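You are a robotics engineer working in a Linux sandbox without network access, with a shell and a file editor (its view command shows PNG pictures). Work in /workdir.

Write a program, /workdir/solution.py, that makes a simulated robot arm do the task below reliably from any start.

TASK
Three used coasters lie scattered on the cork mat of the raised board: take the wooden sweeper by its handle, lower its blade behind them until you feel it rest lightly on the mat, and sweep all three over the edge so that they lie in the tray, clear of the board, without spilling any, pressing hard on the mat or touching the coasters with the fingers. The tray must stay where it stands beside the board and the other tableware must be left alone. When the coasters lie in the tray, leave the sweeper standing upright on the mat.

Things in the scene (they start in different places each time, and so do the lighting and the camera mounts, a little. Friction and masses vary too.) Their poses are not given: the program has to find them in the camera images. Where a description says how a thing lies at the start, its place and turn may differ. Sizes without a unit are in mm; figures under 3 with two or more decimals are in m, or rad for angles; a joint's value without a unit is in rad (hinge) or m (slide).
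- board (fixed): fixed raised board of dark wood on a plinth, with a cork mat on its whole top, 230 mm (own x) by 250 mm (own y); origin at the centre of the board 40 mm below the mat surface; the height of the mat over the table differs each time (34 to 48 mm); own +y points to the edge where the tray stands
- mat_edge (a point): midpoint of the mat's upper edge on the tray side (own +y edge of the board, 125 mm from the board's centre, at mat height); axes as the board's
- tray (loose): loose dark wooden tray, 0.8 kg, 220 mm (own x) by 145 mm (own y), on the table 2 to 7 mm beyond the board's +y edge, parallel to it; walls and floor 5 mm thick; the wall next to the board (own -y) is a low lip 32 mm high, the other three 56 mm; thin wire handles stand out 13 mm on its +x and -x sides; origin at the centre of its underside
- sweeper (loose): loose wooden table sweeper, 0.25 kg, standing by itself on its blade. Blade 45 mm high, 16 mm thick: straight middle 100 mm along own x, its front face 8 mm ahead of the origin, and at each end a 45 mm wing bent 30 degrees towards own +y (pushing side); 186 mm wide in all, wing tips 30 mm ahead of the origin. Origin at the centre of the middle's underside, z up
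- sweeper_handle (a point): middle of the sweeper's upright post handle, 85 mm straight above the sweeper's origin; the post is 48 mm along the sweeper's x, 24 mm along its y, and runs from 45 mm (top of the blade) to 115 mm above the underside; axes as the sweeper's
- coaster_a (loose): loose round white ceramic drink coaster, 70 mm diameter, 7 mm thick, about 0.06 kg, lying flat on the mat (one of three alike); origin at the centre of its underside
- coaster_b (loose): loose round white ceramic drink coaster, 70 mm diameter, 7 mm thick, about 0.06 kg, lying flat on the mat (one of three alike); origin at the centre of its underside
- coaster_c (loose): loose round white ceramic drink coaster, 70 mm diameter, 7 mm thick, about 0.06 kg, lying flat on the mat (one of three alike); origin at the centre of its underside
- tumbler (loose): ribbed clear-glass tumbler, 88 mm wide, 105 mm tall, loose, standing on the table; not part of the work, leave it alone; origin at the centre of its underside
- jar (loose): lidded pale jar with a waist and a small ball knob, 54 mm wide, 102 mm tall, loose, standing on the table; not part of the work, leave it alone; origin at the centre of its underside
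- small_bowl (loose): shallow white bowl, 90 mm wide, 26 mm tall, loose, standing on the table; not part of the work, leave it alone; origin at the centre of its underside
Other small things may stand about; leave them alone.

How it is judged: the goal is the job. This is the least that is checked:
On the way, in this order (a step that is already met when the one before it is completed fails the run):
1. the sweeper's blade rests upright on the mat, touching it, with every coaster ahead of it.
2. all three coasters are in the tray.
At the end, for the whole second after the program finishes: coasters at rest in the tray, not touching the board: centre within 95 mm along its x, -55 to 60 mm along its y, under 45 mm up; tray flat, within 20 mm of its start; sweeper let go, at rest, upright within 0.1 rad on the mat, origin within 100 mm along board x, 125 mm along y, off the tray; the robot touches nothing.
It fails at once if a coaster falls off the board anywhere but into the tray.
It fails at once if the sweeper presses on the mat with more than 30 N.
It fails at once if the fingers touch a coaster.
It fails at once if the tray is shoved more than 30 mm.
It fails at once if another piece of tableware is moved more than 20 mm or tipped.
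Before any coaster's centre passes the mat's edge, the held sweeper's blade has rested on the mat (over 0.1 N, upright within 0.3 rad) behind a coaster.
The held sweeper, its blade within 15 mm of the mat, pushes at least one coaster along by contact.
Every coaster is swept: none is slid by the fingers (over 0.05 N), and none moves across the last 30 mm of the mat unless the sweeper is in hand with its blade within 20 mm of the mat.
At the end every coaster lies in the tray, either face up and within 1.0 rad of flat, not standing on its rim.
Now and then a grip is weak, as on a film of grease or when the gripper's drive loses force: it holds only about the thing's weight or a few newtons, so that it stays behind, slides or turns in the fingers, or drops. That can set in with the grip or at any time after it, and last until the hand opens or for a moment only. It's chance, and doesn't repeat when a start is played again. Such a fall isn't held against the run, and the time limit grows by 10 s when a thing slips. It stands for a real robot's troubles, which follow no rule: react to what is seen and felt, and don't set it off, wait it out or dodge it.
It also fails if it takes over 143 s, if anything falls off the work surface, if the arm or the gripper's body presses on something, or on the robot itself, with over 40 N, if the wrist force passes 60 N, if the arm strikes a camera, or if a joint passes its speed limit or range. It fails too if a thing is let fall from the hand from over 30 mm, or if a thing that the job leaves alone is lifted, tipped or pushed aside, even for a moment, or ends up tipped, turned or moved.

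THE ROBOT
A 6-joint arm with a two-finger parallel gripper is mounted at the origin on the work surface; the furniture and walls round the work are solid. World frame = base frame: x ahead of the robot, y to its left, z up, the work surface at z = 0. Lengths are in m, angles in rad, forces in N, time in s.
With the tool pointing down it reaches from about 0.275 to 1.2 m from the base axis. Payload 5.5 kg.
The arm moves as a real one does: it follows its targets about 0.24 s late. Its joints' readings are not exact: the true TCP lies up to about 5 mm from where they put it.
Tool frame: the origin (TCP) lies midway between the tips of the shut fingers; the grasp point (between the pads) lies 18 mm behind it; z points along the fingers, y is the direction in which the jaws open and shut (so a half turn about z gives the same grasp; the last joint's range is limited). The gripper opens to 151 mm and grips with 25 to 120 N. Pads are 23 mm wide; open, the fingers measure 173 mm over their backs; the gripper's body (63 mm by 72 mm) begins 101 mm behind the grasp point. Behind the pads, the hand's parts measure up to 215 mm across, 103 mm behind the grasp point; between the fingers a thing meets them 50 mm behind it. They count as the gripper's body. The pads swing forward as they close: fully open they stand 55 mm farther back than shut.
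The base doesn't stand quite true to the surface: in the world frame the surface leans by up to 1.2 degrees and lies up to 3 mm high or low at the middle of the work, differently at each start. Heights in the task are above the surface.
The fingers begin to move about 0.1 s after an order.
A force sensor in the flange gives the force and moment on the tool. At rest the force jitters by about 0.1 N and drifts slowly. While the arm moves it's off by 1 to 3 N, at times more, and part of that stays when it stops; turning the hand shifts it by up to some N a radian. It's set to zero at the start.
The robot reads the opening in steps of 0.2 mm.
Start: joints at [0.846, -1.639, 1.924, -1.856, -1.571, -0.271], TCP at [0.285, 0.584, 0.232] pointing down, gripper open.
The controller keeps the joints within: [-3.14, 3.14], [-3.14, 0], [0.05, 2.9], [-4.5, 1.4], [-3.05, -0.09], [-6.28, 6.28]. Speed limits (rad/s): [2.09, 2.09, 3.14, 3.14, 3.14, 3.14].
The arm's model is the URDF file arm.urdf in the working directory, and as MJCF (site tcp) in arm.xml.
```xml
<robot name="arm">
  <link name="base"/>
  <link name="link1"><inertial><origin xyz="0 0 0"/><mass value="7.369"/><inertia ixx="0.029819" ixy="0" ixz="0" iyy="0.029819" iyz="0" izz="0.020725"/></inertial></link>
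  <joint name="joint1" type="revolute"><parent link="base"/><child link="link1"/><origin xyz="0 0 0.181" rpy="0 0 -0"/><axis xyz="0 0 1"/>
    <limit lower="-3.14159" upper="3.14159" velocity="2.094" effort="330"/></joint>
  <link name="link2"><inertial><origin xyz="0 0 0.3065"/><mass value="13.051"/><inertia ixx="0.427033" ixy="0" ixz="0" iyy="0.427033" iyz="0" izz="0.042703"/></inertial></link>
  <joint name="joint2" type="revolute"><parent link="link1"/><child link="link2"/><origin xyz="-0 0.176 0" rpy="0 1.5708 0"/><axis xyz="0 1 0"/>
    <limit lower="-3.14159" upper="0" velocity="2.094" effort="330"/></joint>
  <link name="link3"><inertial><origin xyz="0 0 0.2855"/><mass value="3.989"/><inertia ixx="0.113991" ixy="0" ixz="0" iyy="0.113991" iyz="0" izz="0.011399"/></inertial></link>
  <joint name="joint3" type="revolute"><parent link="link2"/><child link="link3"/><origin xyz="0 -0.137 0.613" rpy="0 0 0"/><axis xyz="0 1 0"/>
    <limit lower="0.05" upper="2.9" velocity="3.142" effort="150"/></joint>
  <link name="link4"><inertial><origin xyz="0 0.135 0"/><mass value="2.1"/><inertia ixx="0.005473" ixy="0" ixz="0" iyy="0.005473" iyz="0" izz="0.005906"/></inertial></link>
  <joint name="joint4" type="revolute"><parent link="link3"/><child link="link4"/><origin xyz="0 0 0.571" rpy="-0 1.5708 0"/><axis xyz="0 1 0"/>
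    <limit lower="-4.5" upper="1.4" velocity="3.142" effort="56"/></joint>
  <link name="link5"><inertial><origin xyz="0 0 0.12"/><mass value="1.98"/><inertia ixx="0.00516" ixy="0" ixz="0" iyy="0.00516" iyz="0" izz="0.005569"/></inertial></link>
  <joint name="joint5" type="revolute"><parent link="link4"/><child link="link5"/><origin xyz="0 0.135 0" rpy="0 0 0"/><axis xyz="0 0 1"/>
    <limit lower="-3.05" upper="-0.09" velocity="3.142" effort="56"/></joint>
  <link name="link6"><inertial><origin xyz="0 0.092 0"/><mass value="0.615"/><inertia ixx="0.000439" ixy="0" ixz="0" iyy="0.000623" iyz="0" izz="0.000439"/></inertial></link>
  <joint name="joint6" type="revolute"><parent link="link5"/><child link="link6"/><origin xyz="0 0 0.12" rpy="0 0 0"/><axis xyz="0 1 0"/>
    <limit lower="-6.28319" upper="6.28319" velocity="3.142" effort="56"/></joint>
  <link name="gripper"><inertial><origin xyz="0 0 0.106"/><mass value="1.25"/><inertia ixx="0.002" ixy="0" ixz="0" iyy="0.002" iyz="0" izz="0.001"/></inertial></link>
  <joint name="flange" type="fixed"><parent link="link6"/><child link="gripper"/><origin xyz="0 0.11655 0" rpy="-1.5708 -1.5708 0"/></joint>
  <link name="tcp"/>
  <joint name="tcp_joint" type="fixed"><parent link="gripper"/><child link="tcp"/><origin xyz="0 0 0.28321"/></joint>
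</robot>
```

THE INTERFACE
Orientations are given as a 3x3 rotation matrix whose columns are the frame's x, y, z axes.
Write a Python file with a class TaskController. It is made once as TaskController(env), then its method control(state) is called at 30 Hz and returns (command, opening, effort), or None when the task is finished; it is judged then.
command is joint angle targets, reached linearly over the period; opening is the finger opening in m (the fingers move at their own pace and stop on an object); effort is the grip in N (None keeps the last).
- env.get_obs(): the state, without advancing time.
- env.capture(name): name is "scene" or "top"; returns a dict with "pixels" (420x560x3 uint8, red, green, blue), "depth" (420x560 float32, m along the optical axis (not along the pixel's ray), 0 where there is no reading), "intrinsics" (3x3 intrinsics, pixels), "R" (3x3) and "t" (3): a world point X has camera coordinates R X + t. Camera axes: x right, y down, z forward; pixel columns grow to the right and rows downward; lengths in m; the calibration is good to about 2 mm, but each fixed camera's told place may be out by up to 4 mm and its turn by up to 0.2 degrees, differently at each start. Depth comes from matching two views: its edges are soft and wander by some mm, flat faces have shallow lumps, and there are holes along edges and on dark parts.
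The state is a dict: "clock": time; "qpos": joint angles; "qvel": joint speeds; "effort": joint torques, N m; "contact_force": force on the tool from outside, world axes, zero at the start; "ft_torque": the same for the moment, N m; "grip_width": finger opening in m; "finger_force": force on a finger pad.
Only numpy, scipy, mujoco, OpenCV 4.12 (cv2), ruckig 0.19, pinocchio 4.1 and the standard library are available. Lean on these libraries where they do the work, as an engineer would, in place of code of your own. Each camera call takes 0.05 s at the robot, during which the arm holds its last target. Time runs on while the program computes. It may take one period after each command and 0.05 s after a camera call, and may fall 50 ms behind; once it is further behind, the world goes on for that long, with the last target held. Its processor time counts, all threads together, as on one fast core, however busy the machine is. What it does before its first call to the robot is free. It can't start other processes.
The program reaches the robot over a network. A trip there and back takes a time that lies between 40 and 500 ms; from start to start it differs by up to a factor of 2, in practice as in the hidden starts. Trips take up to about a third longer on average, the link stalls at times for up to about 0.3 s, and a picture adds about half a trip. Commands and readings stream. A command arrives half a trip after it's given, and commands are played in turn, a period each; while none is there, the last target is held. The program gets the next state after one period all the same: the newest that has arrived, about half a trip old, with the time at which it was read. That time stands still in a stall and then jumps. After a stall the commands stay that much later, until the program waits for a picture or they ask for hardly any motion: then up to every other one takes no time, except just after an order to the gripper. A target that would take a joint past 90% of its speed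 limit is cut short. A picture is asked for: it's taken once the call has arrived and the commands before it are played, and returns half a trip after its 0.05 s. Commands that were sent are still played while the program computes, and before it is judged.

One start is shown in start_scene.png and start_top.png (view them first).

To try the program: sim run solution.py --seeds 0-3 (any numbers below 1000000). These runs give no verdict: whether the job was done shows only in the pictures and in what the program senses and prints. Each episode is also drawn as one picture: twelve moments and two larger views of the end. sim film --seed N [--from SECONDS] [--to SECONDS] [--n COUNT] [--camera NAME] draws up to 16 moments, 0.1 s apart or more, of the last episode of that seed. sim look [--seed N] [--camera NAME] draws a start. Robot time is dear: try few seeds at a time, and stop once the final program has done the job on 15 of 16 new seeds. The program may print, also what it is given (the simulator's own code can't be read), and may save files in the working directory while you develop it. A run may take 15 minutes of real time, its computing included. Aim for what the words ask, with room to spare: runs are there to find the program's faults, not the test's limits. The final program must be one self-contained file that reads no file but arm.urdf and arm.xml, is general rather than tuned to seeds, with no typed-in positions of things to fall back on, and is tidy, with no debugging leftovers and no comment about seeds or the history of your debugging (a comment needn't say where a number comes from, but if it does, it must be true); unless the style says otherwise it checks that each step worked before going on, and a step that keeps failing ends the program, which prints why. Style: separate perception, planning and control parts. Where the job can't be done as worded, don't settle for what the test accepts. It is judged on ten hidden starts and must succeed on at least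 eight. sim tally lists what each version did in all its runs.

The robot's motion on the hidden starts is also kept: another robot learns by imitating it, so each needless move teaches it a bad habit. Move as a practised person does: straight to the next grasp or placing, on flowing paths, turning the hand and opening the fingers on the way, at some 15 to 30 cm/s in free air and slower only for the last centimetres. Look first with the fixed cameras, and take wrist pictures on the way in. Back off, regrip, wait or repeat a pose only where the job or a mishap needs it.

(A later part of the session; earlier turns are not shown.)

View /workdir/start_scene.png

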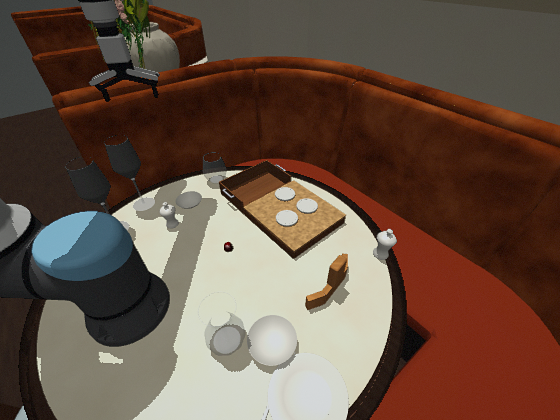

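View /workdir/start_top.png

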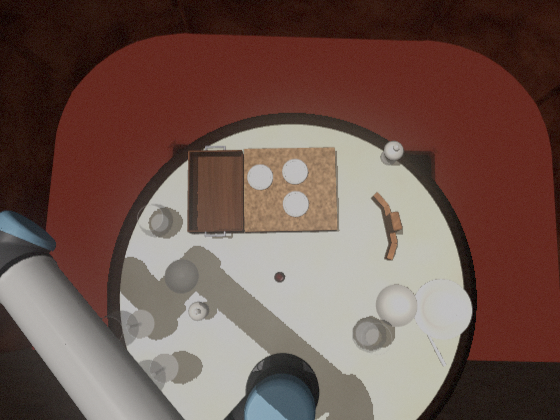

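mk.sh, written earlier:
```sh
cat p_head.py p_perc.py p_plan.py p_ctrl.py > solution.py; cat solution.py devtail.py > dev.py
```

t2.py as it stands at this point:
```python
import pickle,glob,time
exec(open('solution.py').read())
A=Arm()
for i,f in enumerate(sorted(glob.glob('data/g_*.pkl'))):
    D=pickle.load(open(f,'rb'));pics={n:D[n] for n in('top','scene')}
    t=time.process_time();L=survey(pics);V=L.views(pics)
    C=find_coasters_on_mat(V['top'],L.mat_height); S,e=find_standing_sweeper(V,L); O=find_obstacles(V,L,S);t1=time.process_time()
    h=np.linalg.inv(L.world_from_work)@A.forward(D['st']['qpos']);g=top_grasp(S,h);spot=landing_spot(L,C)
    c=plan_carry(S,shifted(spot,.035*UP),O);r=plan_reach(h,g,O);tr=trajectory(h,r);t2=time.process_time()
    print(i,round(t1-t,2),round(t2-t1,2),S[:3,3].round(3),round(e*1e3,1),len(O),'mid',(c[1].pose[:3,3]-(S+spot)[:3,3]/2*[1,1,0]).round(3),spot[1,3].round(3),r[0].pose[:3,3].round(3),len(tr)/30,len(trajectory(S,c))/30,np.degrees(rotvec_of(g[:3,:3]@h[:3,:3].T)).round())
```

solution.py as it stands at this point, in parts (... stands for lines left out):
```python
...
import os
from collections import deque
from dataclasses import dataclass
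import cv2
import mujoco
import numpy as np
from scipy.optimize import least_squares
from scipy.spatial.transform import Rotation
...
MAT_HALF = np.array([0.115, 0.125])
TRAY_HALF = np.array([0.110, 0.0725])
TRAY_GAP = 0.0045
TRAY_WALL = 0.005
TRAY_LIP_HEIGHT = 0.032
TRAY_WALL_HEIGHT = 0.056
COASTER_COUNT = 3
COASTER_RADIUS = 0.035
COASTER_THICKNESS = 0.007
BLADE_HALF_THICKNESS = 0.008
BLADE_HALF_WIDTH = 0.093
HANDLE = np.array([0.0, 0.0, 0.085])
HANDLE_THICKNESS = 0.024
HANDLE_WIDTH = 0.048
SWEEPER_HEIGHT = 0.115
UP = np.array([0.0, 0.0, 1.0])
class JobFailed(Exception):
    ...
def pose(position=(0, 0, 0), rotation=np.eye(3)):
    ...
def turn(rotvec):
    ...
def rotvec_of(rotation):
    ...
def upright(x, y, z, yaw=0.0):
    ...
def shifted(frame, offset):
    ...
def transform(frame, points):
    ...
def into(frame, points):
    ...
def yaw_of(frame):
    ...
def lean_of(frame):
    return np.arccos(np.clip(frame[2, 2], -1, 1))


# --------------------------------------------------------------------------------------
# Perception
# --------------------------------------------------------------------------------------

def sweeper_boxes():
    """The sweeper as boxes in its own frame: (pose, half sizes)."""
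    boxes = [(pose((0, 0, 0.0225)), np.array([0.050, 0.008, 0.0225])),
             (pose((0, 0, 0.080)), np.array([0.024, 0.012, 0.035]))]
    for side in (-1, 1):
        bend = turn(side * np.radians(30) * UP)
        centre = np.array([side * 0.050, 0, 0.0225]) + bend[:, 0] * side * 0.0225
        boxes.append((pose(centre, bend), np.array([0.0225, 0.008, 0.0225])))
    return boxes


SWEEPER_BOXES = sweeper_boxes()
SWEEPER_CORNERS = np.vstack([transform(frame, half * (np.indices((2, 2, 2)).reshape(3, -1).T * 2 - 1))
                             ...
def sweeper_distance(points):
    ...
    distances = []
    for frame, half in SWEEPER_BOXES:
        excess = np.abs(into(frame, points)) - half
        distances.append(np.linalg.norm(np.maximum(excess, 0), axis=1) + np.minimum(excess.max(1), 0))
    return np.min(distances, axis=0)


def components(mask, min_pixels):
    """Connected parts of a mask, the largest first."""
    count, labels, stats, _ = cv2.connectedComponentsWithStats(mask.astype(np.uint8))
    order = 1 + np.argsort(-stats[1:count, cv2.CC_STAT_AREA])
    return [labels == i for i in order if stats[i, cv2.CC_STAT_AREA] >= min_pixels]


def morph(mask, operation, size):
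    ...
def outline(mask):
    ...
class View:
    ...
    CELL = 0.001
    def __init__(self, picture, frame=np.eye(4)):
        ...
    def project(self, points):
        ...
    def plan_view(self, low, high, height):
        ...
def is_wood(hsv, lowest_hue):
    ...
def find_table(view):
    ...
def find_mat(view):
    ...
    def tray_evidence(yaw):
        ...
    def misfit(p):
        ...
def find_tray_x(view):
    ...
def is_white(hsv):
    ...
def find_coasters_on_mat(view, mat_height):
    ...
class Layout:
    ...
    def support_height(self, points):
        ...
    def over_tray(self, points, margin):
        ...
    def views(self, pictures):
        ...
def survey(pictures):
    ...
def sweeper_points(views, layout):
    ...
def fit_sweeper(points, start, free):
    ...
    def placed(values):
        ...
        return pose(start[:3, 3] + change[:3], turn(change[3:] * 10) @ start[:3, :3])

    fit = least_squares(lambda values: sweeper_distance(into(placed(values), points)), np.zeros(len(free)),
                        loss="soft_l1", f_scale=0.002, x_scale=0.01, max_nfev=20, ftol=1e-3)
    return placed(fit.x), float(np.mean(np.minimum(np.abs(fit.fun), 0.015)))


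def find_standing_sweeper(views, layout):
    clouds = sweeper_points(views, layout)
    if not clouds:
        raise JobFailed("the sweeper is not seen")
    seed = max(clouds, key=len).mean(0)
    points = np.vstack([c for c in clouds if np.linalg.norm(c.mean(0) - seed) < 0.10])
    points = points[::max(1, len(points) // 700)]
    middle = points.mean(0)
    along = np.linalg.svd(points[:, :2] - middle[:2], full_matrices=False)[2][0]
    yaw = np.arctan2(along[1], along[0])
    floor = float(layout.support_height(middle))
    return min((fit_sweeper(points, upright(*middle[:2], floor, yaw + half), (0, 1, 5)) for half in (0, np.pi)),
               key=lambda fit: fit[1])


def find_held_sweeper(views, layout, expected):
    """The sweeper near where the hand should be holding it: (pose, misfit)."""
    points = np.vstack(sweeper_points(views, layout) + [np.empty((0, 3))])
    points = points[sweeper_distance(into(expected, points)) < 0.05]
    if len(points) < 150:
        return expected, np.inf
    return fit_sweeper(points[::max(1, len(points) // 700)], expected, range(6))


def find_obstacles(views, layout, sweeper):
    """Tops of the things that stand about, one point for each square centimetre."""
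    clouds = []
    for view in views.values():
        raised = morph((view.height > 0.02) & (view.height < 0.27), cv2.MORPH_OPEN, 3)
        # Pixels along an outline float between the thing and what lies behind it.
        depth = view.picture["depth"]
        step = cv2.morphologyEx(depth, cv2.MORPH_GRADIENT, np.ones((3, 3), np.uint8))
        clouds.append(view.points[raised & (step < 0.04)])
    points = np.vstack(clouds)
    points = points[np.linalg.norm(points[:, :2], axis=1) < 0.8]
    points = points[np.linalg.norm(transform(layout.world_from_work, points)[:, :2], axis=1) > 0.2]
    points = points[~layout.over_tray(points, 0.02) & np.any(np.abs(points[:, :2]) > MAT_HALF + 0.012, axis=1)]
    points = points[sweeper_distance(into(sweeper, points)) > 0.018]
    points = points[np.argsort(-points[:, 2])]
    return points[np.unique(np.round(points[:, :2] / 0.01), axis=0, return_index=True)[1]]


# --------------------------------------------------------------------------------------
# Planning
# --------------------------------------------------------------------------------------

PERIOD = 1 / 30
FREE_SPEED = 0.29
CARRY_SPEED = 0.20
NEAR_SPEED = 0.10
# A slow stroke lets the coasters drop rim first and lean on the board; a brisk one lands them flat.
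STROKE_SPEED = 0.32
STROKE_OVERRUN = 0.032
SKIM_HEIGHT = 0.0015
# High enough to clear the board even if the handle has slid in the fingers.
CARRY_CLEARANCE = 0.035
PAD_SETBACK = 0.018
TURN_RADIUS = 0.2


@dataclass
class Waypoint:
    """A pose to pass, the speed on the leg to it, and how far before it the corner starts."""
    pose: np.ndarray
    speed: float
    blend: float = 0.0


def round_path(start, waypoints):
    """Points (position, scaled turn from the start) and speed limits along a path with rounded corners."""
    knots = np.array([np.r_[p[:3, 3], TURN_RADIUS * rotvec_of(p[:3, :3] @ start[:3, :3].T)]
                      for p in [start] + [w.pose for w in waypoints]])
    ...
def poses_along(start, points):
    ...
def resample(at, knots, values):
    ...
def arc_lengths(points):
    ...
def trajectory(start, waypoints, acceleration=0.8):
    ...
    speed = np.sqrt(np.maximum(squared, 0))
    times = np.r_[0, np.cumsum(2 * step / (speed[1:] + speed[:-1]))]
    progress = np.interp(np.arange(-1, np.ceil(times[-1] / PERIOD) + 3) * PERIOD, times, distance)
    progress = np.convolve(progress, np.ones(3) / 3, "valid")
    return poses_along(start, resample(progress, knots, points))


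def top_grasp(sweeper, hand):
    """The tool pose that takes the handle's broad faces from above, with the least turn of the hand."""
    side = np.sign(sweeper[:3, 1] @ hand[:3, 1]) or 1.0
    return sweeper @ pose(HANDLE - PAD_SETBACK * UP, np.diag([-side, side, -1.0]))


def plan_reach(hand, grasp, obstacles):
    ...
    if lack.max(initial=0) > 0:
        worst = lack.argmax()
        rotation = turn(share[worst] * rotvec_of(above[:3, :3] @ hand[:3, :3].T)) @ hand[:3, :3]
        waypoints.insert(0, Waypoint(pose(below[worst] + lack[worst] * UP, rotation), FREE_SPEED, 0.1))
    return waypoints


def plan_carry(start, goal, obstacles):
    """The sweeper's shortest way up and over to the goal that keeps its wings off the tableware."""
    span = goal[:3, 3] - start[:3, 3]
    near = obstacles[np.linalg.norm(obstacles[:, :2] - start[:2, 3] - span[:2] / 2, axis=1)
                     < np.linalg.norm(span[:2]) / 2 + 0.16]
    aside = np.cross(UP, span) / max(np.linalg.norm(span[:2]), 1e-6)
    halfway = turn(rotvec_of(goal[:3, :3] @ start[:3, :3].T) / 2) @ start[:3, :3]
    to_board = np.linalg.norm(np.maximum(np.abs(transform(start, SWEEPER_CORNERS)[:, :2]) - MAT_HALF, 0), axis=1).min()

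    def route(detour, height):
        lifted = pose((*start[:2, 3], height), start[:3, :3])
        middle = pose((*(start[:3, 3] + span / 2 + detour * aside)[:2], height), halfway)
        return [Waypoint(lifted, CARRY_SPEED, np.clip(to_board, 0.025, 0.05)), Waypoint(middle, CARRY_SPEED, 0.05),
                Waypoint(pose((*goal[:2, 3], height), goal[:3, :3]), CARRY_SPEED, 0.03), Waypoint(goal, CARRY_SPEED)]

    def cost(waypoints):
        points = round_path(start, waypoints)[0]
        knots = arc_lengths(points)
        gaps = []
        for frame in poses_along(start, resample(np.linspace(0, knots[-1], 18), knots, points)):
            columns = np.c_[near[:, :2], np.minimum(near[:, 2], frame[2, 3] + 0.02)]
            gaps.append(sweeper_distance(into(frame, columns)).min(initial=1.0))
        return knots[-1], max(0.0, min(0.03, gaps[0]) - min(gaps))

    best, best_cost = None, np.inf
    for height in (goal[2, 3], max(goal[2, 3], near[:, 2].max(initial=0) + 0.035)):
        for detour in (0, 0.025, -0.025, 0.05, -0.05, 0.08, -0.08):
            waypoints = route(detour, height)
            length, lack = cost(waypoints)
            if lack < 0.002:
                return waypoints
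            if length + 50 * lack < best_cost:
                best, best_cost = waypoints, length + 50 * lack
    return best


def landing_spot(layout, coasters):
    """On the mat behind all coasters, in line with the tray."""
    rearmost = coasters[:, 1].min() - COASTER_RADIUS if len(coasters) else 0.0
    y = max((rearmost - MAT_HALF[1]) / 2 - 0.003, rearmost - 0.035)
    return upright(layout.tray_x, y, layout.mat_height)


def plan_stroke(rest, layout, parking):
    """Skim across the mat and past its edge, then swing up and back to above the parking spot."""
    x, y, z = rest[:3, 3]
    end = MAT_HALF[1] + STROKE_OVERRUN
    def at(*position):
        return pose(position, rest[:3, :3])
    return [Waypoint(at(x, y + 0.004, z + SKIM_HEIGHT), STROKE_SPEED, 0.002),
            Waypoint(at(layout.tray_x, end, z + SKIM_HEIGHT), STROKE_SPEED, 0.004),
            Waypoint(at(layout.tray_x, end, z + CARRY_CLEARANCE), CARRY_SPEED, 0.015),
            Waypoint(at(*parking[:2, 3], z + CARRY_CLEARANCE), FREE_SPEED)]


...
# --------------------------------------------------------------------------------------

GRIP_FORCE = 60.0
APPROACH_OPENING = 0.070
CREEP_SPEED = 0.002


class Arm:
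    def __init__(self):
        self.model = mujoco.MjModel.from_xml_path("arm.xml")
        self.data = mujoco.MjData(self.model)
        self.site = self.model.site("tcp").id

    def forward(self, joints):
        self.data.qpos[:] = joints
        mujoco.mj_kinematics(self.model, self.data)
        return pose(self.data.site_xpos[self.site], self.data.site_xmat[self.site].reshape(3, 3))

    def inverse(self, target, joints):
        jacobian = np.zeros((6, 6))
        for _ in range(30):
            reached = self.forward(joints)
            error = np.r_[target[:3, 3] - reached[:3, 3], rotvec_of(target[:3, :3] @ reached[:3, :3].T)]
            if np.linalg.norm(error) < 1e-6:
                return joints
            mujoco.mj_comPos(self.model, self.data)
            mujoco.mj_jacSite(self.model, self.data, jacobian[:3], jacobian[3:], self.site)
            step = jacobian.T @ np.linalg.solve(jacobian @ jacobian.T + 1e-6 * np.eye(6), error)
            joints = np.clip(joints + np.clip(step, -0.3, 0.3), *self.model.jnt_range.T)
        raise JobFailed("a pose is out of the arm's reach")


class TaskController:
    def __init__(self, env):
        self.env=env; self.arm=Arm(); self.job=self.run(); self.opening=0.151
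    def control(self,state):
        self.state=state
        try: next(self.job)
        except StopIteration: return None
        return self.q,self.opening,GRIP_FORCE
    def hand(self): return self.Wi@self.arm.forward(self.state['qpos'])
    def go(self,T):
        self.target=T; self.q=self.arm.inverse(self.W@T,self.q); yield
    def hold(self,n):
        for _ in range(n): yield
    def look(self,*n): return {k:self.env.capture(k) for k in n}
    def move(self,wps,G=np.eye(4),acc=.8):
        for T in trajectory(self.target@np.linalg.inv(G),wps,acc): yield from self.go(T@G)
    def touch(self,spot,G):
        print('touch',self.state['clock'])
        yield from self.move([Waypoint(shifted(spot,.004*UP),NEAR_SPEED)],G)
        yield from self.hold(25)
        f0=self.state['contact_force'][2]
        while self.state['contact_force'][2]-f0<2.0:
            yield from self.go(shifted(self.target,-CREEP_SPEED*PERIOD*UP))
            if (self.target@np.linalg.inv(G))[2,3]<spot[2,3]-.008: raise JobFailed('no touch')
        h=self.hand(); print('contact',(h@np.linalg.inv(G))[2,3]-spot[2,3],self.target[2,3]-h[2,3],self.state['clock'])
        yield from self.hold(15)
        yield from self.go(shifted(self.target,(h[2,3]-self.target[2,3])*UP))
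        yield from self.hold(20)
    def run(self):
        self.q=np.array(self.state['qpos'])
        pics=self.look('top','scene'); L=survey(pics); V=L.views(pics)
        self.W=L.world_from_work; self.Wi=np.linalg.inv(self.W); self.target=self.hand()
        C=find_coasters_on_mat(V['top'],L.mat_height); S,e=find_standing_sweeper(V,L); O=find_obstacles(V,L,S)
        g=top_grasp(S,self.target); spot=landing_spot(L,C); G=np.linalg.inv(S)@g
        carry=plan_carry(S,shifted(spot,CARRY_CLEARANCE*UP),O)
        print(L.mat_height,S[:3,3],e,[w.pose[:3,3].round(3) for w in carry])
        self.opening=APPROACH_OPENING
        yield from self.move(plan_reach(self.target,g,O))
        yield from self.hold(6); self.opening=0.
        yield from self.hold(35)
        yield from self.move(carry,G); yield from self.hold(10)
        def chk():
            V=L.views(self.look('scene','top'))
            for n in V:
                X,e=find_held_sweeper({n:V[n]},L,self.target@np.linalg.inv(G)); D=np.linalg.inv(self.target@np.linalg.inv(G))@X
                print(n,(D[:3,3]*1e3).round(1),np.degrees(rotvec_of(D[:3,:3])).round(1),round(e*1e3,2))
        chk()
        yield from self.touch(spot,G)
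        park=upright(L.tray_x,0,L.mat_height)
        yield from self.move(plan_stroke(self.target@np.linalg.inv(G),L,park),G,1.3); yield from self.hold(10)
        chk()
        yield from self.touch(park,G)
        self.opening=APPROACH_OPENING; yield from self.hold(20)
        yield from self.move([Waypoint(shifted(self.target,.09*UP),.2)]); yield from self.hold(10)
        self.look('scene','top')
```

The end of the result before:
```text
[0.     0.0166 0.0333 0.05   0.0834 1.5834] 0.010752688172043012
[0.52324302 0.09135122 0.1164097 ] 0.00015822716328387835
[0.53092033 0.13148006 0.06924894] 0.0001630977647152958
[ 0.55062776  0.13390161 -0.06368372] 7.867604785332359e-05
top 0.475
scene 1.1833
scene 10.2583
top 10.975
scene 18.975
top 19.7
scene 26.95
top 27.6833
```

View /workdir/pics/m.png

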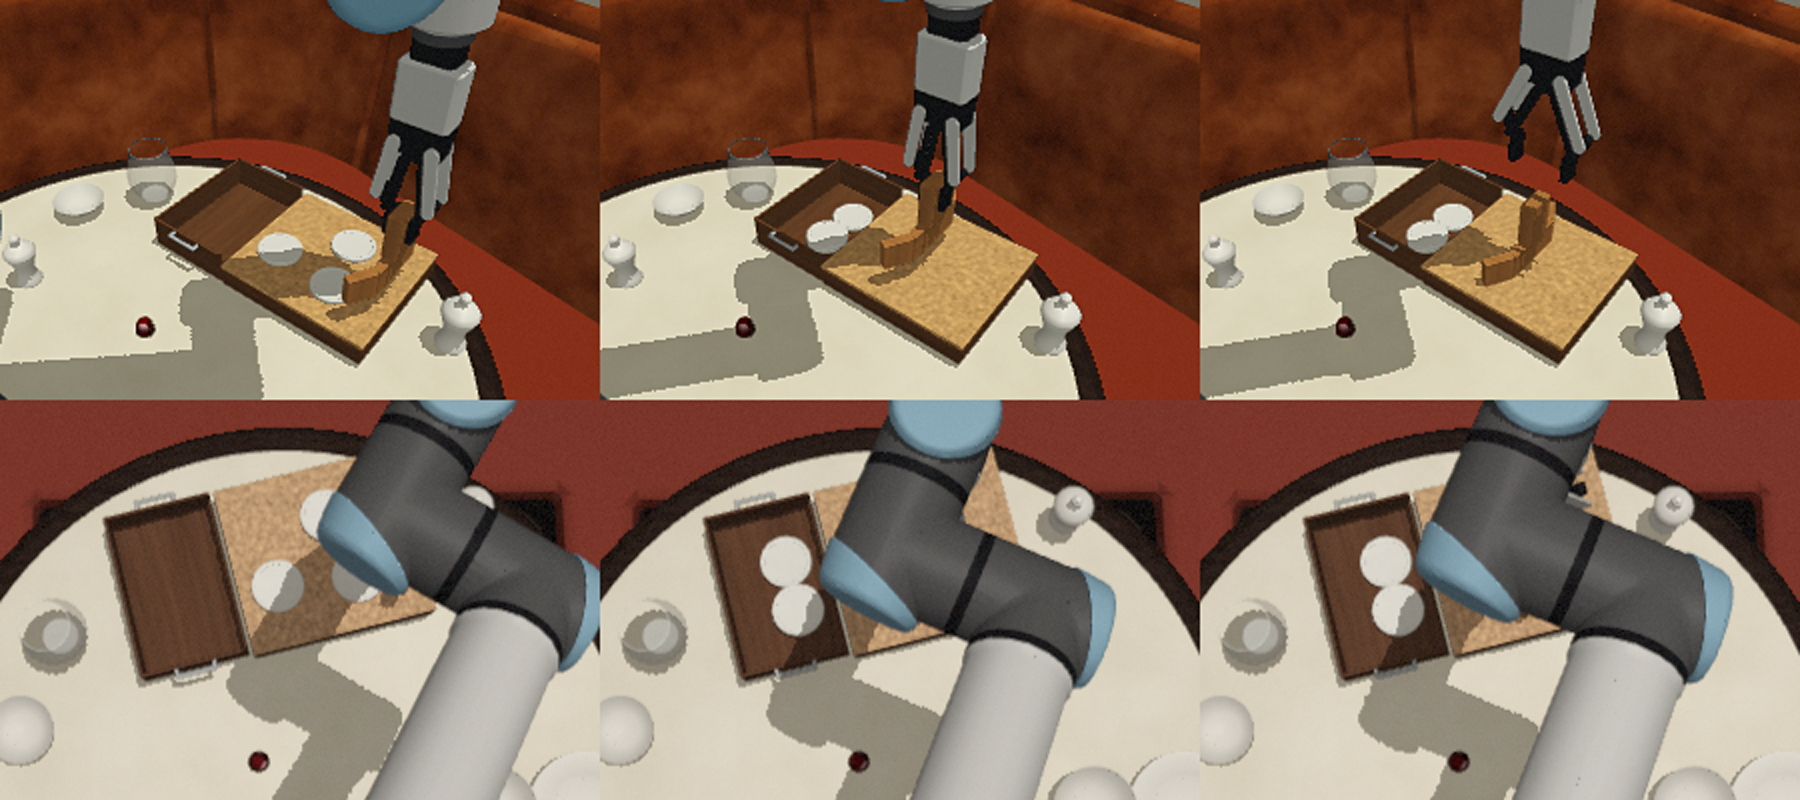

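```bash
cd /workdir; python3 - <<'E'
s=open('p_perc.py').read()
a=s.index('def find_standing_sweeper');b=s.index('def find_held_sweeper')
s=s[:a]+'''def find_free_sweeper(views, layout):
    """The sweeper's pose when nothing holds it: standing, or else fallen over."""
    clouds = sweeper_points(views, layout)
    if not clouds:
        raise JobFailed("the sweeper is not seen")
    largest = max(clouds, key=len).mean(0)
    points = thinned(np.vstack([c for c in clouds if np.linalg.norm(c.mean(0) - largest) < 0.12]), 700)
    middle = points.mean(0)
    along = np.linalg.svd(points[:, :2] - middle[:2], full_matrices=False)[2][0]
    yaws = np.arctan2(along[1], along[0]) + np.arange(4) * np.pi / 2

    def best(starts, free, cloud):
        return min((fit_sweeper(cloud, start, free) for start in starts), key=lambda fit: fit[1])

    top = np.percentile(points[:, 2], 98)
    floor = layout.mat_height if top > SWEEPER_HEIGHT + layout.mat_height / 2 else 0.0
    sweeper, misfit = best([upright(*middle[:2], floor, yaw) for yaw in yaws[::2]], (0, 1, 5), points)
    if misfit < GOOD_MISFIT and abs(top - floor - SWEEPER_HEIGHT) < 0.012:
        return sweeper
    rotations = [turn(yaw * UP) @ turn([pitch, 0, 0]) for yaw in yaws for pitch in (-1.5, -0.6, 0.6, 1.5)]
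    starts = [pose(middle - rotation @ [0, 0, 0.045] - 0.01 * UP, rotation) for rotation in rotations]
    sweeper, misfit = fit_sweeper(points, best(starts, range(6), thinned(points, 200))[0], range(6))
    if misfit > POOR_MISFIT:
        raise JobFailed("what is seen does not fit the sweeper's shape")
    return sweeper


'''+s[b:]
a=s.index('def find_held_sweeper');b=s.index('def find_obstacles')
s=s[:a]+'''def find_held_sweeper(views, layout, expected):
    """The sweeper's pose near where the hand should be holding it, or None."""
    points = np.vstack(sweeper_points(views, layout) + [np.empty((0, 3))])
    points = thinned(points[sweeper_distance(into(expected, points)) < 0.08], 700)
    if len(points) < 120:
        return None
    handle = expected @ pose(HANDLE)
    best, least = None, POOR_MISFIT
    for swing in (0, 0.5, -0.5):
        sweeper, misfit = fit_sweeper(points, handle @ pose(rotation=turn([0, swing, 0])) @ pose(-HANDLE), range(6))
        if misfit < least:
            best, least = sweeper, misfit
        if least < GOOD_MISFIT:
            break
    return best


def inspect_tray(view, layout):
    """The area of coaster seen in the tray, and its least distance from the board."""
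    low = (layout.tray_x - TRAY_HALF[0], MAT_HALF[1] - 0.04)
    high = (layout.tray_x + TRAY_HALF[0], MAT_HALF[1] + 2 * TRAY_HALF[1])
    hsv, grid = view.plan_view(low, high, TRAY_LIP_HEIGHT + COASTER_THICKNESS)
    # The arm may hide a part of the tray, and the table shows in the gap beside the board.
    depth = cv2.remap(view.height.astype(np.float32),
                      view.project(np.dstack([grid, np.full(grid.shape[:2], TRAY_LIP_HEIGHT)])), None, cv2.INTER_NEAREST)
    white = is_white(hsv) & (depth < layout.mat_height + 0.03)
    disc = cv2.getStructuringElement(cv2.MORPH_ELLIPSE, (21, 21))
    white = cv2.morphologyEx(white.astype(np.uint8), cv2.MORPH_OPEN, disc, borderValue=0) > 0
    beyond = grid[white][:, 1] - MAT_HALF[1]
    return np.sum(beyond > 0) * View.CELL ** 2, beyond.min(initial=np.inf)


'''+s[b:]
s=s.replace('''def components(''','''def thinned(points, count):
    return points[::max(1, len(points) // count)]


def components(''')
s=s.replace('''def sweeper_boxes():''','''GOOD_MISFIT = 0.003
POOR_MISFIT = 0.0045


def sweeper_boxes():''')
s=s.replace('''    points = points[np.linalg.norm(transform(layout.world_from_work, points)[:, :2], axis=1) > 0.2]
''','''    points = points[np.linalg.norm(transform(layout.world_from_work, points)[:, :2], axis=1) > 0.2]
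''')
s+='''def find_shoulder_neighbour(pictures):
    """World xy of the near side of the thing that the swinging shoulder passes most closely, or None."""
    view = View(pictures["scene"])
    radius = np.linalg.norm(view.points[..., :2], axis=2)
    band = (view.height > 0.15) & (view.height < 0.23) & (radius > 0.25) & (radius < 0.32)
    # The arm's own shoulder is behind the base at the start; the work is ahead of it.
    band &= view.points[..., 0] > 0
    parts = components(morph(band, cv2.MORPH_OPEN, 5), 100)
    if not parts:
        return None
    part = min(parts, key=lambda p: np.median(radius[p]))
    return view.points[part & (radius < np.percentile(radius[part], 40))][:, :2].mean(0)


'''
open('p_perc.py','w').write(s)

s=open('p_plan.py').read()
a=s.index('def top_grasp');b=s.index('def plan_carry')
s=s[:a]+'''class Arm:
    """Kinematics, with tool poses in the work frame once that is known."""

    def __init__(self):
        self.model = mujoco.MjModel.from_xml_path("arm.xml")
        self.data = mujoco.MjData(self.model)
        self.site = self.model.site("tcp").id
        self.world_from_work = np.eye(4)
        self.neighbour = None

    def forward(self, joints):
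        return np.linalg.solve(self.world_from_work, self._world_pose(joints))

    def _world_pose(self, joints):
        self.data.qpos[:] = joints
        mujoco.mj_kinematics(self.model, self.data)
        return pose(self.data.site_xpos[self.site], self.data.site_xmat[self.site].reshape(3, 3))

    def inverse(self, tool, joints):
        target = self.world_from_work @ tool
        jacobian = np.zeros((6, 6))
        for _ in range(40):
            reached = self._world_pose(joints)
            error = np.r_[target[:3, 3] - reached[:3, 3], rotvec_of(target[:3, :3] @ reached[:3, :3].T)]
            if np.linalg.norm(error) < 1e-5:
                return joints
            mujoco.mj_comPos(self.model, self.data)
            mujoco.mj_jacSite(self.model, self.data, jacobian[:3], jacobian[3:], self.site)
            step = jacobian.T @ np.linalg.solve(jacobian @ jacobian.T + 1e-6 * np.eye(6), error)
            step *= min(1, 0.4 / np.abs(step).max())
            joints = np.clip(joints + step, *(self.model.jnt_range + [0.03, -0.03]).T)
        raise JobFailed("a pose is out of the arm's reach")

    def shoulder_gap(self, tools, joints):
        """Least gap between the shoulder's cap and its neighbour while the tool passes the poses."""
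        if self.neighbour is None:
            return AMPLE_GAP
        axis = self.neighbour * (1 + NEIGHBOUR_RADIUS / np.linalg.norm(self.neighbour))
        gap = AMPLE_GAP
        for tool in tools:
            joints = self.inverse(tool, joints)
            upper_arm = self.data.body("link2")
            rim = SHOULDER_RIM @ upper_arm.xmat.reshape(3, 3).T + upper_arm.xpos
            gap = min(gap, np.linalg.norm(rim[:, :2] - axis, axis=1).min() - NEIGHBOUR_RADIUS)
        return gap


def sampled(start, waypoints, count):
    """Evenly spaced poses along a path, and its length."""
    points = round_path(start, waypoints)[0]
    knots = arc_lengths(points)
    return poses_along(start, resample(np.linspace(0, knots[-1], count), knots, points)), knots[-1]


def top_grip(tilt, side):
    """The tool in the sweeper's frame: pads on the handle's broad faces, leaning along the blade."""
    return pose(HANDLE, turn([0, tilt, 0]) @ np.diag([-side, side, -1.0])) @ pose(PAD_SETBACK * UP)


def choose_grip(arm, joints, sweeper, layout):
    """The top grip with the least turn of the hand, tilted to keep the shoulder clear during the stroke."""
    side = np.sign(sweeper[:3, 1] @ arm.forward(joints)[:3, 1]) or 1.0
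    line = [upright(layout.tray_x, y, layout.mat_height)
            for y in np.linspace(MAT_HALF[1] + STROKE_OVERRUN, -MAT_HALF[1], 10)]

    def merit(tilt):
        return arm.shoulder_gap([spot @ top_grip(tilt, side) for spot in line], joints) - 0.0008 * tilt

    return top_grip(max(np.radians(np.arange(0, 31, 3)), key=merit), side)


def plan_reach(arm, joints, grasp, obstacles):
    """In an arc that spares the shoulder, over whatever stands on the way, then down onto the handle."""
    hand = arm.forward(joints)
    above = shifted(grasp, 0.11 * UP)
    descent = [Waypoint(above, FREE_SPEED, 0.055), Waypoint(shifted(grasp, 0.025 * UP), 0.18), Waypoint(grasp, NEAR_SPEED)]
    span = above[:3, 3] - hand[:3, 3]
    if np.linalg.norm(span[:2]) < 0.3:
        return descent
    aside = np.cross(UP, span) / np.linalg.norm(span[:2])
    swing = rotvec_of(above[:3, :3] @ hand[:3, :3].T)

    def arc(share, bulge, rise=0.0):
        via = pose(hand[:3, 3] + share * span + bulge * aside + rise * UP, turn(share * swing) @ hand[:3, :3])
        return [Waypoint(via, FREE_SPEED, 0.25)] + descent

    def merit(shape):
        tools, length = sampled(hand, arc(*shape), 24)
        return arm.shoulder_gap(tools, joints) - 0.004 * length

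    shape = max(((share, bulge) for share in (0.55, 0.7) for bulge in np.arange(0, 0.31, 0.05)), key=merit)
    for rise in np.arange(0, 0.2, 0.02):
        tips = sampled(hand, arc(*shape, rise), 24)[0][2:-5, :3, 3]
        near = np.linalg.norm(obstacles[:, None, :2] - tips[:, :2], axis=2) < 0.11
        if not np.any(near & (obstacles[:, None, 2] + 0.025 > tips[:, 2])):
            break
    return arc(*shape, rise)


'''+s[b:]
a=s.index('    to_board =');b=s.index('    best, best_cost')
s=s[:a]+'''
    def route(detour, height):
        lifted = pose((*start[:2, 3], height), start[:3, :3])
        middle = pose((*(start[:3, 3] + span / 2 + detour * aside)[:2], height), halfway)
        return [Waypoint(lifted, CARRY_SPEED, 0.025), Waypoint(middle, CARRY_SPEED, 0.05),
                Waypoint(pose((*goal[:2, 3], height), goal[:3, :3]), CARRY_SPEED, 0.03), Waypoint(goal, CARRY_SPEED)]

    def cost(waypoints):
        frames, length = sampled(start, waypoints, 18)
        gaps = []
        for frame in frames:
            columns = np.c_[near[:, :2], np.minimum(near[:, 2], frame[2, 3] + 0.02)]
            gaps.append(sweeper_distance(into(frame, columns)).min(initial=1.0))
        return length, max(0.0, min(0.03, gaps[0]) - min(gaps))

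'''+s[b:]
s=s.replace("for height in (goal[2, 3], max(goal[2, 3], near[:, 2].max(initial=0) + 0.035)):","""level = max(start[2, 3], goal[2, 3])
    for height in (level, max(level, near[:, 2].max(initial=0) + 0.035)):""")
a=s.index('def plan_stroke')
s=s[:a]+'''def plan_stroke(rest, layout):
    """Skim across the mat and past its edge."""
    skim = shifted(rest, SKIM_HEIGHT * UP)
    end = pose((layout.tray_x, MAT_HALF[1] + STROKE_OVERRUN, skim[2, 3]), rest[:3, :3])
    return [Waypoint(shifted(skim, [0, 0.004, 0]), STROKE_SPEED, 0.002), Waypoint(end, STROKE_SPEED)]


def plan_return(end, parking):
    """Up out of the tray, then back to above the parking spot."""
    return [Waypoint(shifted(end, CARRY_CLEARANCE * UP), CARRY_SPEED, 0.015),
            Waypoint(shifted(parking, CARRY_CLEARANCE * UP), FREE_SPEED)]


'''
s=s.replace('''TURN_RADIUS = 0.2
''','''TURN_RADIUS = 0.2

# The rim of the cap on the upper arm's shoulder housing, in link2's frame. The cap is slanted,
# so how far the rim sticks out sideways depends on how the upper arm leans.
SHOULDER_RIM = np.array([[0.064 * np.sin(a), 0.0865 + 0.0057 * np.cos(a), 0.064 * np.cos(a)]
                         for a in np.linspace(0, 2 * np.pi, 48, endpoint=False)])
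NEIGHBOUR_RADIUS = 0.038
AMPLE_GAP = 0.02
''')
open('p_plan.py','w').write(s)
E
cat > p_ctrl.py <<'E'
# --------------------------------------------------------------------------------------
# Control
# --------------------------------------------------------------------------------------

GRIP_FORCE = 60.0
APPROACH_OPENING = 0.070
CREEP_SPEED = 0.0015
TOUCH_FORCE = 3.0
BUMP_FORCE = 25.0
MAX_TRIES = 4


class Mishap(Exception):
    """A step went wrong in a way that a fresh look may mend."""


class Robot:
    """Motion and grip as generators that yield once per period."""

    def __init__(self, env):
        self.env = env
        self.arm = Arm()
        self.state = None
        self.joints = None
        self.opening = None
        self.grip = None  # the tool's pose in the sweeper's frame while it is held
        self.recent_force = deque(maxlen=60)

    def sense(self, state):
        self.state = state
        self.recent_force.append(np.array(state["contact_force"]))
        if self.joints is None:
            self.joints, self.opening = np.array(state["qpos"]), float(state["grip_width"])

    def command(self):
        return self.joints, self.opening, GRIP_FORCE

    def target(self):
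        return self.arm.forward(self.joints)

    def measured(self):
        return self.arm.forward(self.state["qpos"])

    def sweeper_at(self, tool):
        return tool @ np.linalg.inv(self.grip)

    def look(self, *names):
        pictures = {name: self.env.capture(name) for name in names}
        self.sense(self.env.get_obs())
        return pictures

    def step(self, tool=None):
        if tool is not None:
            self.joints = self.arm.inverse(tool, self.joints)
        yield
        if self.grip is not None and self.state["grip_width"] < HANDLE_THICKNESS / 2:
            self.grip = None
            raise Mishap("the sweeper slipped out of the fingers")

    def wait(self, seconds):
        for _ in range(round(seconds / PERIOD)):
            yield from self.step()

    def wait_until(self, condition, seconds):
        for _ in range(round(seconds / PERIOD)):
            if condition():
                return True
            yield from self.step()
        return False

    def follow(self, tools):
        """Play the poses; on a bump, go back to where the hand was just before it."""
        trail = deque([self.measured()], maxlen=6)
        for tool in tools:
            yield from self.step(tool)
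            trail.append(self.measured())
            if np.linalg.norm(self.recent_force[-1] - np.median(self.recent_force, axis=0)) > BUMP_FORCE:
                for back in trajectory(tool, [Waypoint(trail[0], FREE_SPEED)], 3.0):
                    yield from self.step(back)
                yield from self.wait(0.7)
                raise Mishap("the hand bumped into something")

    def move(self, waypoints):
        yield from self.follow(trajectory(self.target(), waypoints))

    def carry(self, waypoints, acceleration=0.8):
        """Move the held sweeper through poses of its own."""
        yield from self.follow([p @ self.grip for p in trajectory(self.sweeper_at(self.target()), waypoints, acceleration)])

    def close_on(self, width):
        """Shut the fingers; tells whether they stopped on something of that width."""
        self.opening = 0.0
        yield from self.wait_until(lambda: self.state["finger_force"] > GRIP_FORCE / 2
                                   or self.state["grip_width"] < width / 2, 2.0)
        return abs(self.state["grip_width"] - width) < 0.008

    def release(self):
        width = self.state["grip_width"]
        self.grip, self.opening = None, max(APPROACH_OPENING, width + 0.035)
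        if not (yield from self.wait_until(lambda: self.state["grip_width"] > width + 0.004, 3.0)):
            raise JobFailed("the fingers do not open")

    def touch_down(self, spot, margin):
        """Lower the held sweeper to just above the spot, then creep until it is felt to rest lightly."""
        unloaded = np.median([force[2] for force in list(self.recent_force)[-3:]])
        yield from self.carry([Waypoint(shifted(spot, margin * UP), NEAR_SPEED)])
        tool = self.target()
        lowest = tool[2, 3] - margin - 0.012
        while True:
            arrived = self.measured()[2, 3] < tool[2, 3] + 0.004
            load = self.state["contact_force"][2] - unloaded
            if load > (TOUCH_FORCE if arrived else 2 * TOUCH_FORCE):
                rest = shifted(tool, (self.measured()[2, 3] - tool[2, 3]) * UP)
                if (yield from self._rests_at(rest, unloaded)):
                    return self.sweeper_at(rest)
                tool, unloaded = rest, self.state["contact_force"][2]
            if tool[2, 3] < lowest:
                raise Mishap("the blade was not felt to touch down")
            clock = self.state["clock"]
            yield from self.step(tool)
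            if self.state["clock"] > clock:
                tool = shifted(tool, -CREEP_SPEED * PERIOD * UP)

    def _rests_at(self, tool, unloaded):
        """Ease back to the height of first touch. The commands still under way press a little
        further, so a real contact shows as a force that goes on rising."""
        yield from self.step(tool)
        return (yield from self.wait_until(lambda: self.state["contact_force"][2] - unloaded > TOUCH_FORCE + 1.5, 0.8))


class Job:
    """The steps of the task, each checked before the next."""

    def __init__(self, robot):
        self.robot = robot
        self.layout = None
        self.coasters = None  # those still on the board
        self.obstacles = None
        self.seen_grip = None
        self.touch_height = None

    def run(self):
        pictures = self.robot.look("top", "scene")
        self.layout = survey(pictures)
        self.robot.arm.world_from_work = self.layout.world_from_work
        self.robot.arm.neighbour = find_shoulder_neighbour(pictures)
        views = self.layout.views(pictures)
        self.coasters = find_coasters_on_mat(views["top"], self.layout.mat_height)
        if len(self.coasters) != COASTER_COUNT:
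            raise JobFailed(f"{len(self.coasters)} coasters are seen on the mat")
        sweeper = find_free_sweeper(views, self.layout)
        self.obstacles = find_obstacles(views, self.layout, sweeper)
        yield from self.pick_up(sweeper)
        yield from self.sweep()
        yield from self.park()

    def pick_up(self, sweeper):
        robot = self.robot
        grip = choose_grip(robot.arm, robot.joints, sweeper, self.layout)
        print('tilt',np.degrees(np.arccos(-grip[2,2])).round(),'nb',robot.arm.neighbour.round(3),'base tilt',np.degrees(self.layout.world_from_work[:2,2]).round(2),'mat',round(self.layout.mat_height,4))
        robot.opening = APPROACH_OPENING
        yield from robot.move(plan_reach(robot.arm, robot.joints, sweeper @ grip, self.obstacles))
        yield from robot.wait(0.2)
        if not (yield from robot.close_on(HANDLE_THICKNESS)):
            raise Mishap("the fingers missed the handle")
        robot.grip = grip

    def check(self,*names):
        robot=self.robot
        yield from robot.wait(.27)
        views=self.layout.views(robot.look("scene"))
        exp=robot.sweeper_at(robot.measured())
        X=find_held_sweeper(views,self.layout,exp)
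        if X is None: print('not seen')
        else:
            D=np.linalg.inv(exp)@X;print('held',(D[:3,3]*1e3).round(1),np.degrees(rotvec_of(D[:3,:3])).round(1))
        print(find_coasters_on_mat(views['scene'],self.layout.mat_height).round(3).tolist())
        if names: print('tray',inspect_tray(self.layout.views(robot.look('top'))['top'],self.layout))

    def sweep(self):
        robot = self.robot
        spot = landing_spot(self.layout, self.coasters)
        yield from robot.carry(plan_carry(robot.sweeper_at(robot.target()), shifted(spot, CARRY_CLEARANCE * UP), self.obstacles))
        yield from self.check()
        rest = yield from robot.touch_down(spot, 0.004)
        print('touch',round((rest[2,3]-spot[2,3])*1e3,1))
        self.parking = upright(self.layout.tray_x, -0.02, rest[2,3])
        yield from robot.carry(plan_stroke(rest, self.layout), 1.3)
        yield from robot.wait(0.13)
        yield from robot.carry(plan_return(robot.sweeper_at(robot.target()), self.parking))
        yield from self.check('top')

    def park(self):
        robot = self.robot
        rest = yield from robot.touch_down(self.parking, 0.002)
        print('touch',round((rest[2,3]-self.parking[2,3])*1e3,1))
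        yield from robot.release()
        yield from robot.move([Waypoint(shifted(robot.target(), 0.08 * UP), CARRY_SPEED)])
        yield from robot.wait(0.2)
        S=find_free_sweeper(self.layout.views(robot.look('scene')),self.layout);print(S[:3,3].round(3),lean_of(S))


class TaskController:
    def __init__(self, env):
        self.robot = Robot(env)
        self.steps = Job(self.robot).run()

    def control(self, state):
        self.robot.sense(state)
        try:
            next(self.steps)
        except StopIteration:
            return None
        except (JobFailed,Mishap) as failure:
            print(f"stopped: {failure}")
            self.robot.look('scene','top')
            return None
        return self.robot.command()
E
sh mk.sh; cat > t2.py <<'E'
import pickle,glob,time
exec(open('solution.py').read())
for i,f in enumerate(sorted(glob.glob('data/g_*.pkl'))):
    A=Arm();D=pickle.load(open(f,'rb'));pics={n:D[n] for n in('top','scene')};q=D['st']['qpos']
    t=time.process_time();L=survey(pics);V=L.views(pics);A.world_from_work=L.world_from_work;A.neighbour=find_shoulder_neighbour(pics)
    C=find_coasters_on_mat(V['top'],L.mat_height); S=find_free_sweeper(V,L); O=find_obstacles(V,L,S);t1=time.process_time()
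    G=choose_grip(A,q,S,L);r=plan_reach(A,q,S@G,O);tr=trajectory(A.forward(q),r);t2=time.process_time()
    def lean(tr,q):
        Q=[]
        for T in tr:q=A.inverse(T,q);Q.append(q)
        Q=np.array(Q);o=np.argsort(Q[:,0]);return (np.interp([.05,-.05,-.17,-.3,-.4],Q[o,0],Q[o,1],left=np.nan,right=np.nan)+np.pi/2).round(2),round(A.shoulder_gap(tr,Q[0])*1e3,1),Q[-1].round(2)
    print(i,round(t1-t,2),round(t2-t1,2),A.neighbour.round(3),'tilt',np.degrees(np.arccos(-G[2,2])).round(),len(tr)/30,(L.world_from_work@r[0].pose)[:3,3].round(2),*lean(tr,q))
    print('     ',*lean([upright(L.tray_x,y,L.mat_height)@G for y in np.linspace(-.1,.157,20)],q))
E
python3 t2.py
```

```text
0 0.39 0.19 [0.042 0.27 ] tilt 30.0 4.833333333333333 [0.67 0.02 0.2 ] [0.02 0.06 0.08 0.07 0.04] 1.5 [-0.64 -1.5   2.13 -1.87 -1.96 -0.83]
      [ nan  nan 0.04 0.05 0.08] 1.9 [-0.12 -1.52  2.03 -1.58 -1.67 -0.19]
1 0.37 0.19 [0.05  0.274] tilt 30.0 4.7 [ 0.61 -0.04  0.19] [-0.09 -0.04  0.01  0.06  0.1 ] 8.3 [-0.7  -1.32  1.91 -1.78 -1.96 -0.76]
      [ nan  nan 0.2  0.24  nan] 9.3 [-0.07 -1.39  1.88 -1.54 -1.72 -0.26]
2 0.36 0.16 [0.042 0.273] tilt 30.0 5.233333333333333 [ 0.67 -0.08  0.19] [-0.07 -0.02  0.06  0.12  0.15] 5.9 [-0.86 -1.32  1.91 -1.76 -1.91 -0.7 ]
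      [ nan  nan  nan 0.07 0.07] 5.8 [-0.25 -1.5   2.01 -1.57 -1.64 -0.15]
3 0.38 0.22 [0.044 0.268] tilt 30.0 4.6 [ 0.62 -0.02  0.2 ] [-0.07 -0.03  0.02  0.07  0.09] 0.5 [-0.68 -1.34  1.91 -1.75 -1.92 -0.7 ]
      [ nan  nan 0.15 0.13 0.13] 0.7 [-0.11 -1.41  1.88 -1.52 -1.56 -0.  ]
4 0.35 0.17 [0.044 0.273] tilt 30.0 4.3 [0.58 0.04 0.19] [-0.07 -0.04 -0.01  0.01  0.02] 5.3 [-0.64 -1.46  2.06 -1.73 -1.88 -0.56]
      [ nan  nan 0.14 0.12 0.13] 5.8 [-0.11 -1.42  1.91 -1.52 -1.58 -0.01]
5 0.38 0.19 [0.046 0.267] tilt 30.0 4.933333333333334 [ 0.63 -0.08  0.19] [-0.1  -0.05  0.01  0.06  0.09] -0.3 [-0.8  -1.34  1.96 -1.84 -1.97 -0.84]
      [ nan  nan  nan 0.08 0.09] -0.2 [-0.24 -1.49  2.   -1.57 -1.67 -0.21]
6 0.37 0.2 [0.048 0.268] tilt 30.0 4.266666666666667 [0.55 0.01 0.2 ] [-0.12 -0.09 -0.06 -0.02  0.01] 1.0 [-0.62 -1.42  2.01 -1.76 -1.93 -0.7 ]
      [ nan 0.14 0.12 0.12  nan] 1.6 [-0.03 -1.43  1.91 -1.51 -1.59 -0.04]
7 0.37 0.2 [0.042 0.267] tilt 30.0 4.6 [0.55 0.1  0.2 ] [-0.13 -0.11 -0.09 -0.07 -0.05] -1.0 [-0.85 -1.38  1.97 -1.7  -1.82 -0.51]
      [ nan  nan 0.12 0.12 0.13] -0.1 [-0.07 -1.43  1.93 -1.55 -1.57 -0.03]
```

```bash
cd /workdir; python3 - <<'E'
s=open('p_plan.py').read()
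s=s.replace("turn(share * swing) @ hand[:3, :3])","above[:3, :3])").replace("    swing = rotvec_of(above[:3, :3] @ hand[:3, :3].T)\n","")
s=s.replace("- 0.004 * length","- 0.0025 * length").replace("np.arange(0, 0.31, 0.05)","np.arange(0, 0.31, 0.04)")
open('p_plan.py','w').write(s)
E
sh mk.sh; cat >> t2.py <<'E'
A.world_from_work=np.eye(4)
for nb in (A.neighbour,np.array([.049,.2665])):
  A.neighbour=nb;print(nb)
  for q2 in(-2,-1.65,-1.55,-1.45,-1.4,-1.2):
    print(q2,[round(A.shoulder_gap([A.forward(q:=np.array([q1,q2,1.8,-1.7,-1.57,0]))],q)*1e3,1) for q1 in np.arange(.15,-.55,-.05)])
E
python3 t2.py | sed 's/np.float64//g'
```

```text
0 0.31 0.21 [0.042 0.27 ] tilt 30.0 4.433333333333334 [0.57 0.01 0.2 ] [-0.03  0.    0.03  0.03  0.02] 1.7 [-0.64 -1.5   2.13 -1.87 -1.96 -0.83]
      [ nan  nan 0.04 0.05 0.08] 1.9 [-0.12 -1.52  2.03 -1.58 -1.67 -0.19]
1 0.38 0.22 [0.05  0.274] tilt 30.0 4.566666666666666 [ 0.53 -0.06  0.19] [-0.1  -0.06 -0.01  0.04  0.07] 8.3 [-0.7  -1.32  1.91 -1.78 -1.96 -0.76]
      [ nan  nan 0.2  0.24  nan] 9.3 [-0.07 -1.39  1.88 -1.54 -1.72 -0.26]
2 0.38 0.23 [0.042 0.273] tilt 30.0 5.033333333333333 [ 0.61 -0.09  0.19] [-0.08 -0.03  0.04  0.11  0.14] 6.0 [-0.86 -1.32  1.91 -1.76 -1.91 -0.7 ]
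      [ nan  nan  nan 0.07 0.07] 5.8 [-0.25 -1.5   2.01 -1.57 -1.64 -0.15]
3 0.39 0.22 [0.044 0.268] tilt 30.0 4.466666666666667 [ 0.54 -0.04  0.2 ] [-0.1  -0.06 -0.01  0.03  0.07] 0.5 [-0.68 -1.34  1.91 -1.75 -1.92 -0.7 ]
      [ nan  nan 0.15 0.13 0.13] 0.7 [-0.11 -1.41  1.88 -1.52 -1.56 -0.  ]
4 0.4 0.21 [0.044 0.273] tilt 30.0 4.266666666666667 [0.54 0.03 0.19] [-0.04 -0.01  0.02  0.03  0.04] 5.4 [-0.64 -1.46  2.06 -1.73 -1.88 -0.56]
      [ nan  nan 0.14 0.12 0.13] 5.8 [-0.11 -1.42  1.91 -1.52 -1.58 -0.01]
5 0.35 0.19 [0.046 0.267] tilt 30.0 4.833333333333333 [ 0.58 -0.08  0.19] [-0.09 -0.04  0.02  0.07  0.1 ] -0.2 [-0.8  -1.34  1.96 -1.84 -1.97 -0.84]
      [ nan  nan  nan 0.08 0.09] -0.2 [-0.24 -1.49  2.   -1.57 -1.67 -0.21]
6 0.34 0.18 [0.048 0.268] tilt 30.0 4.233333333333333 [0.52 0.   0.2 ] [-0.08 -0.04 -0.01  0.02  0.04] 1.1 [-0.62 -1.42  2.01 -1.76 -1.93 -0.7 ]
      [ nan 0.14 0.12 0.12  nan] 1.6 [-0.03 -1.43  1.91 -1.51 -1.59 -0.04]
7 0.32 0.19 [0.042 0.267] tilt 30.0 4.733333333333333 [ 0.56 -0.04  0.19] [-0.12 -0.08 -0.03  0.02  0.05] -0.5 [-0.85 -1.38  1.97 -1.7  -1.82 -0.51]
      [ nan  nan 0.12 0.12 0.13] -0.1 [-0.07 -1.43  1.93 -1.55 -1.57 -0.03]
[0.04178726 0.26721002]
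-2 [(6.4), (2.2), (1.7), (2.3), (2.9), (3.1), (2.9), (2.3), (1.0), (-0.6), (-2.3), (-2.5), (1.5), (9.6)]
-1.65 [(4.9), (0.4), (-0.2), (0.7), (1.6), (2.3), (2.3), (2.0), (1.3), (0.2), (-0.9), (-0.8), (3.0), (10.6)]
-1.55 [(4.5), (-0.1), (-0.7), (0.3), (1.3), (2.0), (2.3), (2.2), (1.7), (0.7), (-0.4), (-0.3), (3.4), (11.0)]
-1.45 [(4.1), (-0.6), (-1.2), (-0.2), (1.0), (1.9), (2.4), (2.4), (1.8), (1.0), (0.1), (0.2), (3.8), (11.3)]
-1.4 [(3.8), (-0.9), (-1.5), (-0.3), (1.0), (1.9), (2.3), (2.4), (2.1), (1.3), (0.4), (0.5), (4.1), (11.4)]
-1.2 [(3.2), (-1.8), (-2.3), (-0.9), (0.6), (1.9), (2.8), (2.9), (2.7), (2.1), (1.5), (1.6), (4.9), (12.1)]
[0.049  0.2665]
-2 [(10.6), (4.4), (2.2), (2.4), (3.1), (3.5), (3.5), (3.2), (2.2), (0.7), (-0.8), (-2.2), (-0.7), (5.3)]
-1.65 [(9.3), (2.8), (0.2), (0.7), (1.7), (2.5), (2.8), (2.7), (2.2), (1.4), (0.2), (-0.6), (0.9), (6.6)]
-1.55 [(9.0), (2.3), (-0.2), (0.1), (1.3), (2.2), (2.7), (2.8), (2.5), (1.8), (0.7), (-0.1), (1.4), (7.0)]
-1.45 [(8.7), (1.8), (-0.8), (-0.3), (0.9), (2.0), (2.7), (3.1), (2.7), (2.0), (1.1), (0.4), (1.9), (7.3)]
-1.4 [(8.4), (1.6), (-1.0), (-0.5), (0.9), (2.0), (2.6), (2.9), (2.8), (2.3), (1.3), (0.7), (2.1), (7.5)]
-1.2 [(7.8), (0.8), (-2.0), (-1.1), (0.4), (1.8), (2.9), (3.4), (3.3), (3.0), (2.3), (1.8), (3.2), (8.3)]
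```

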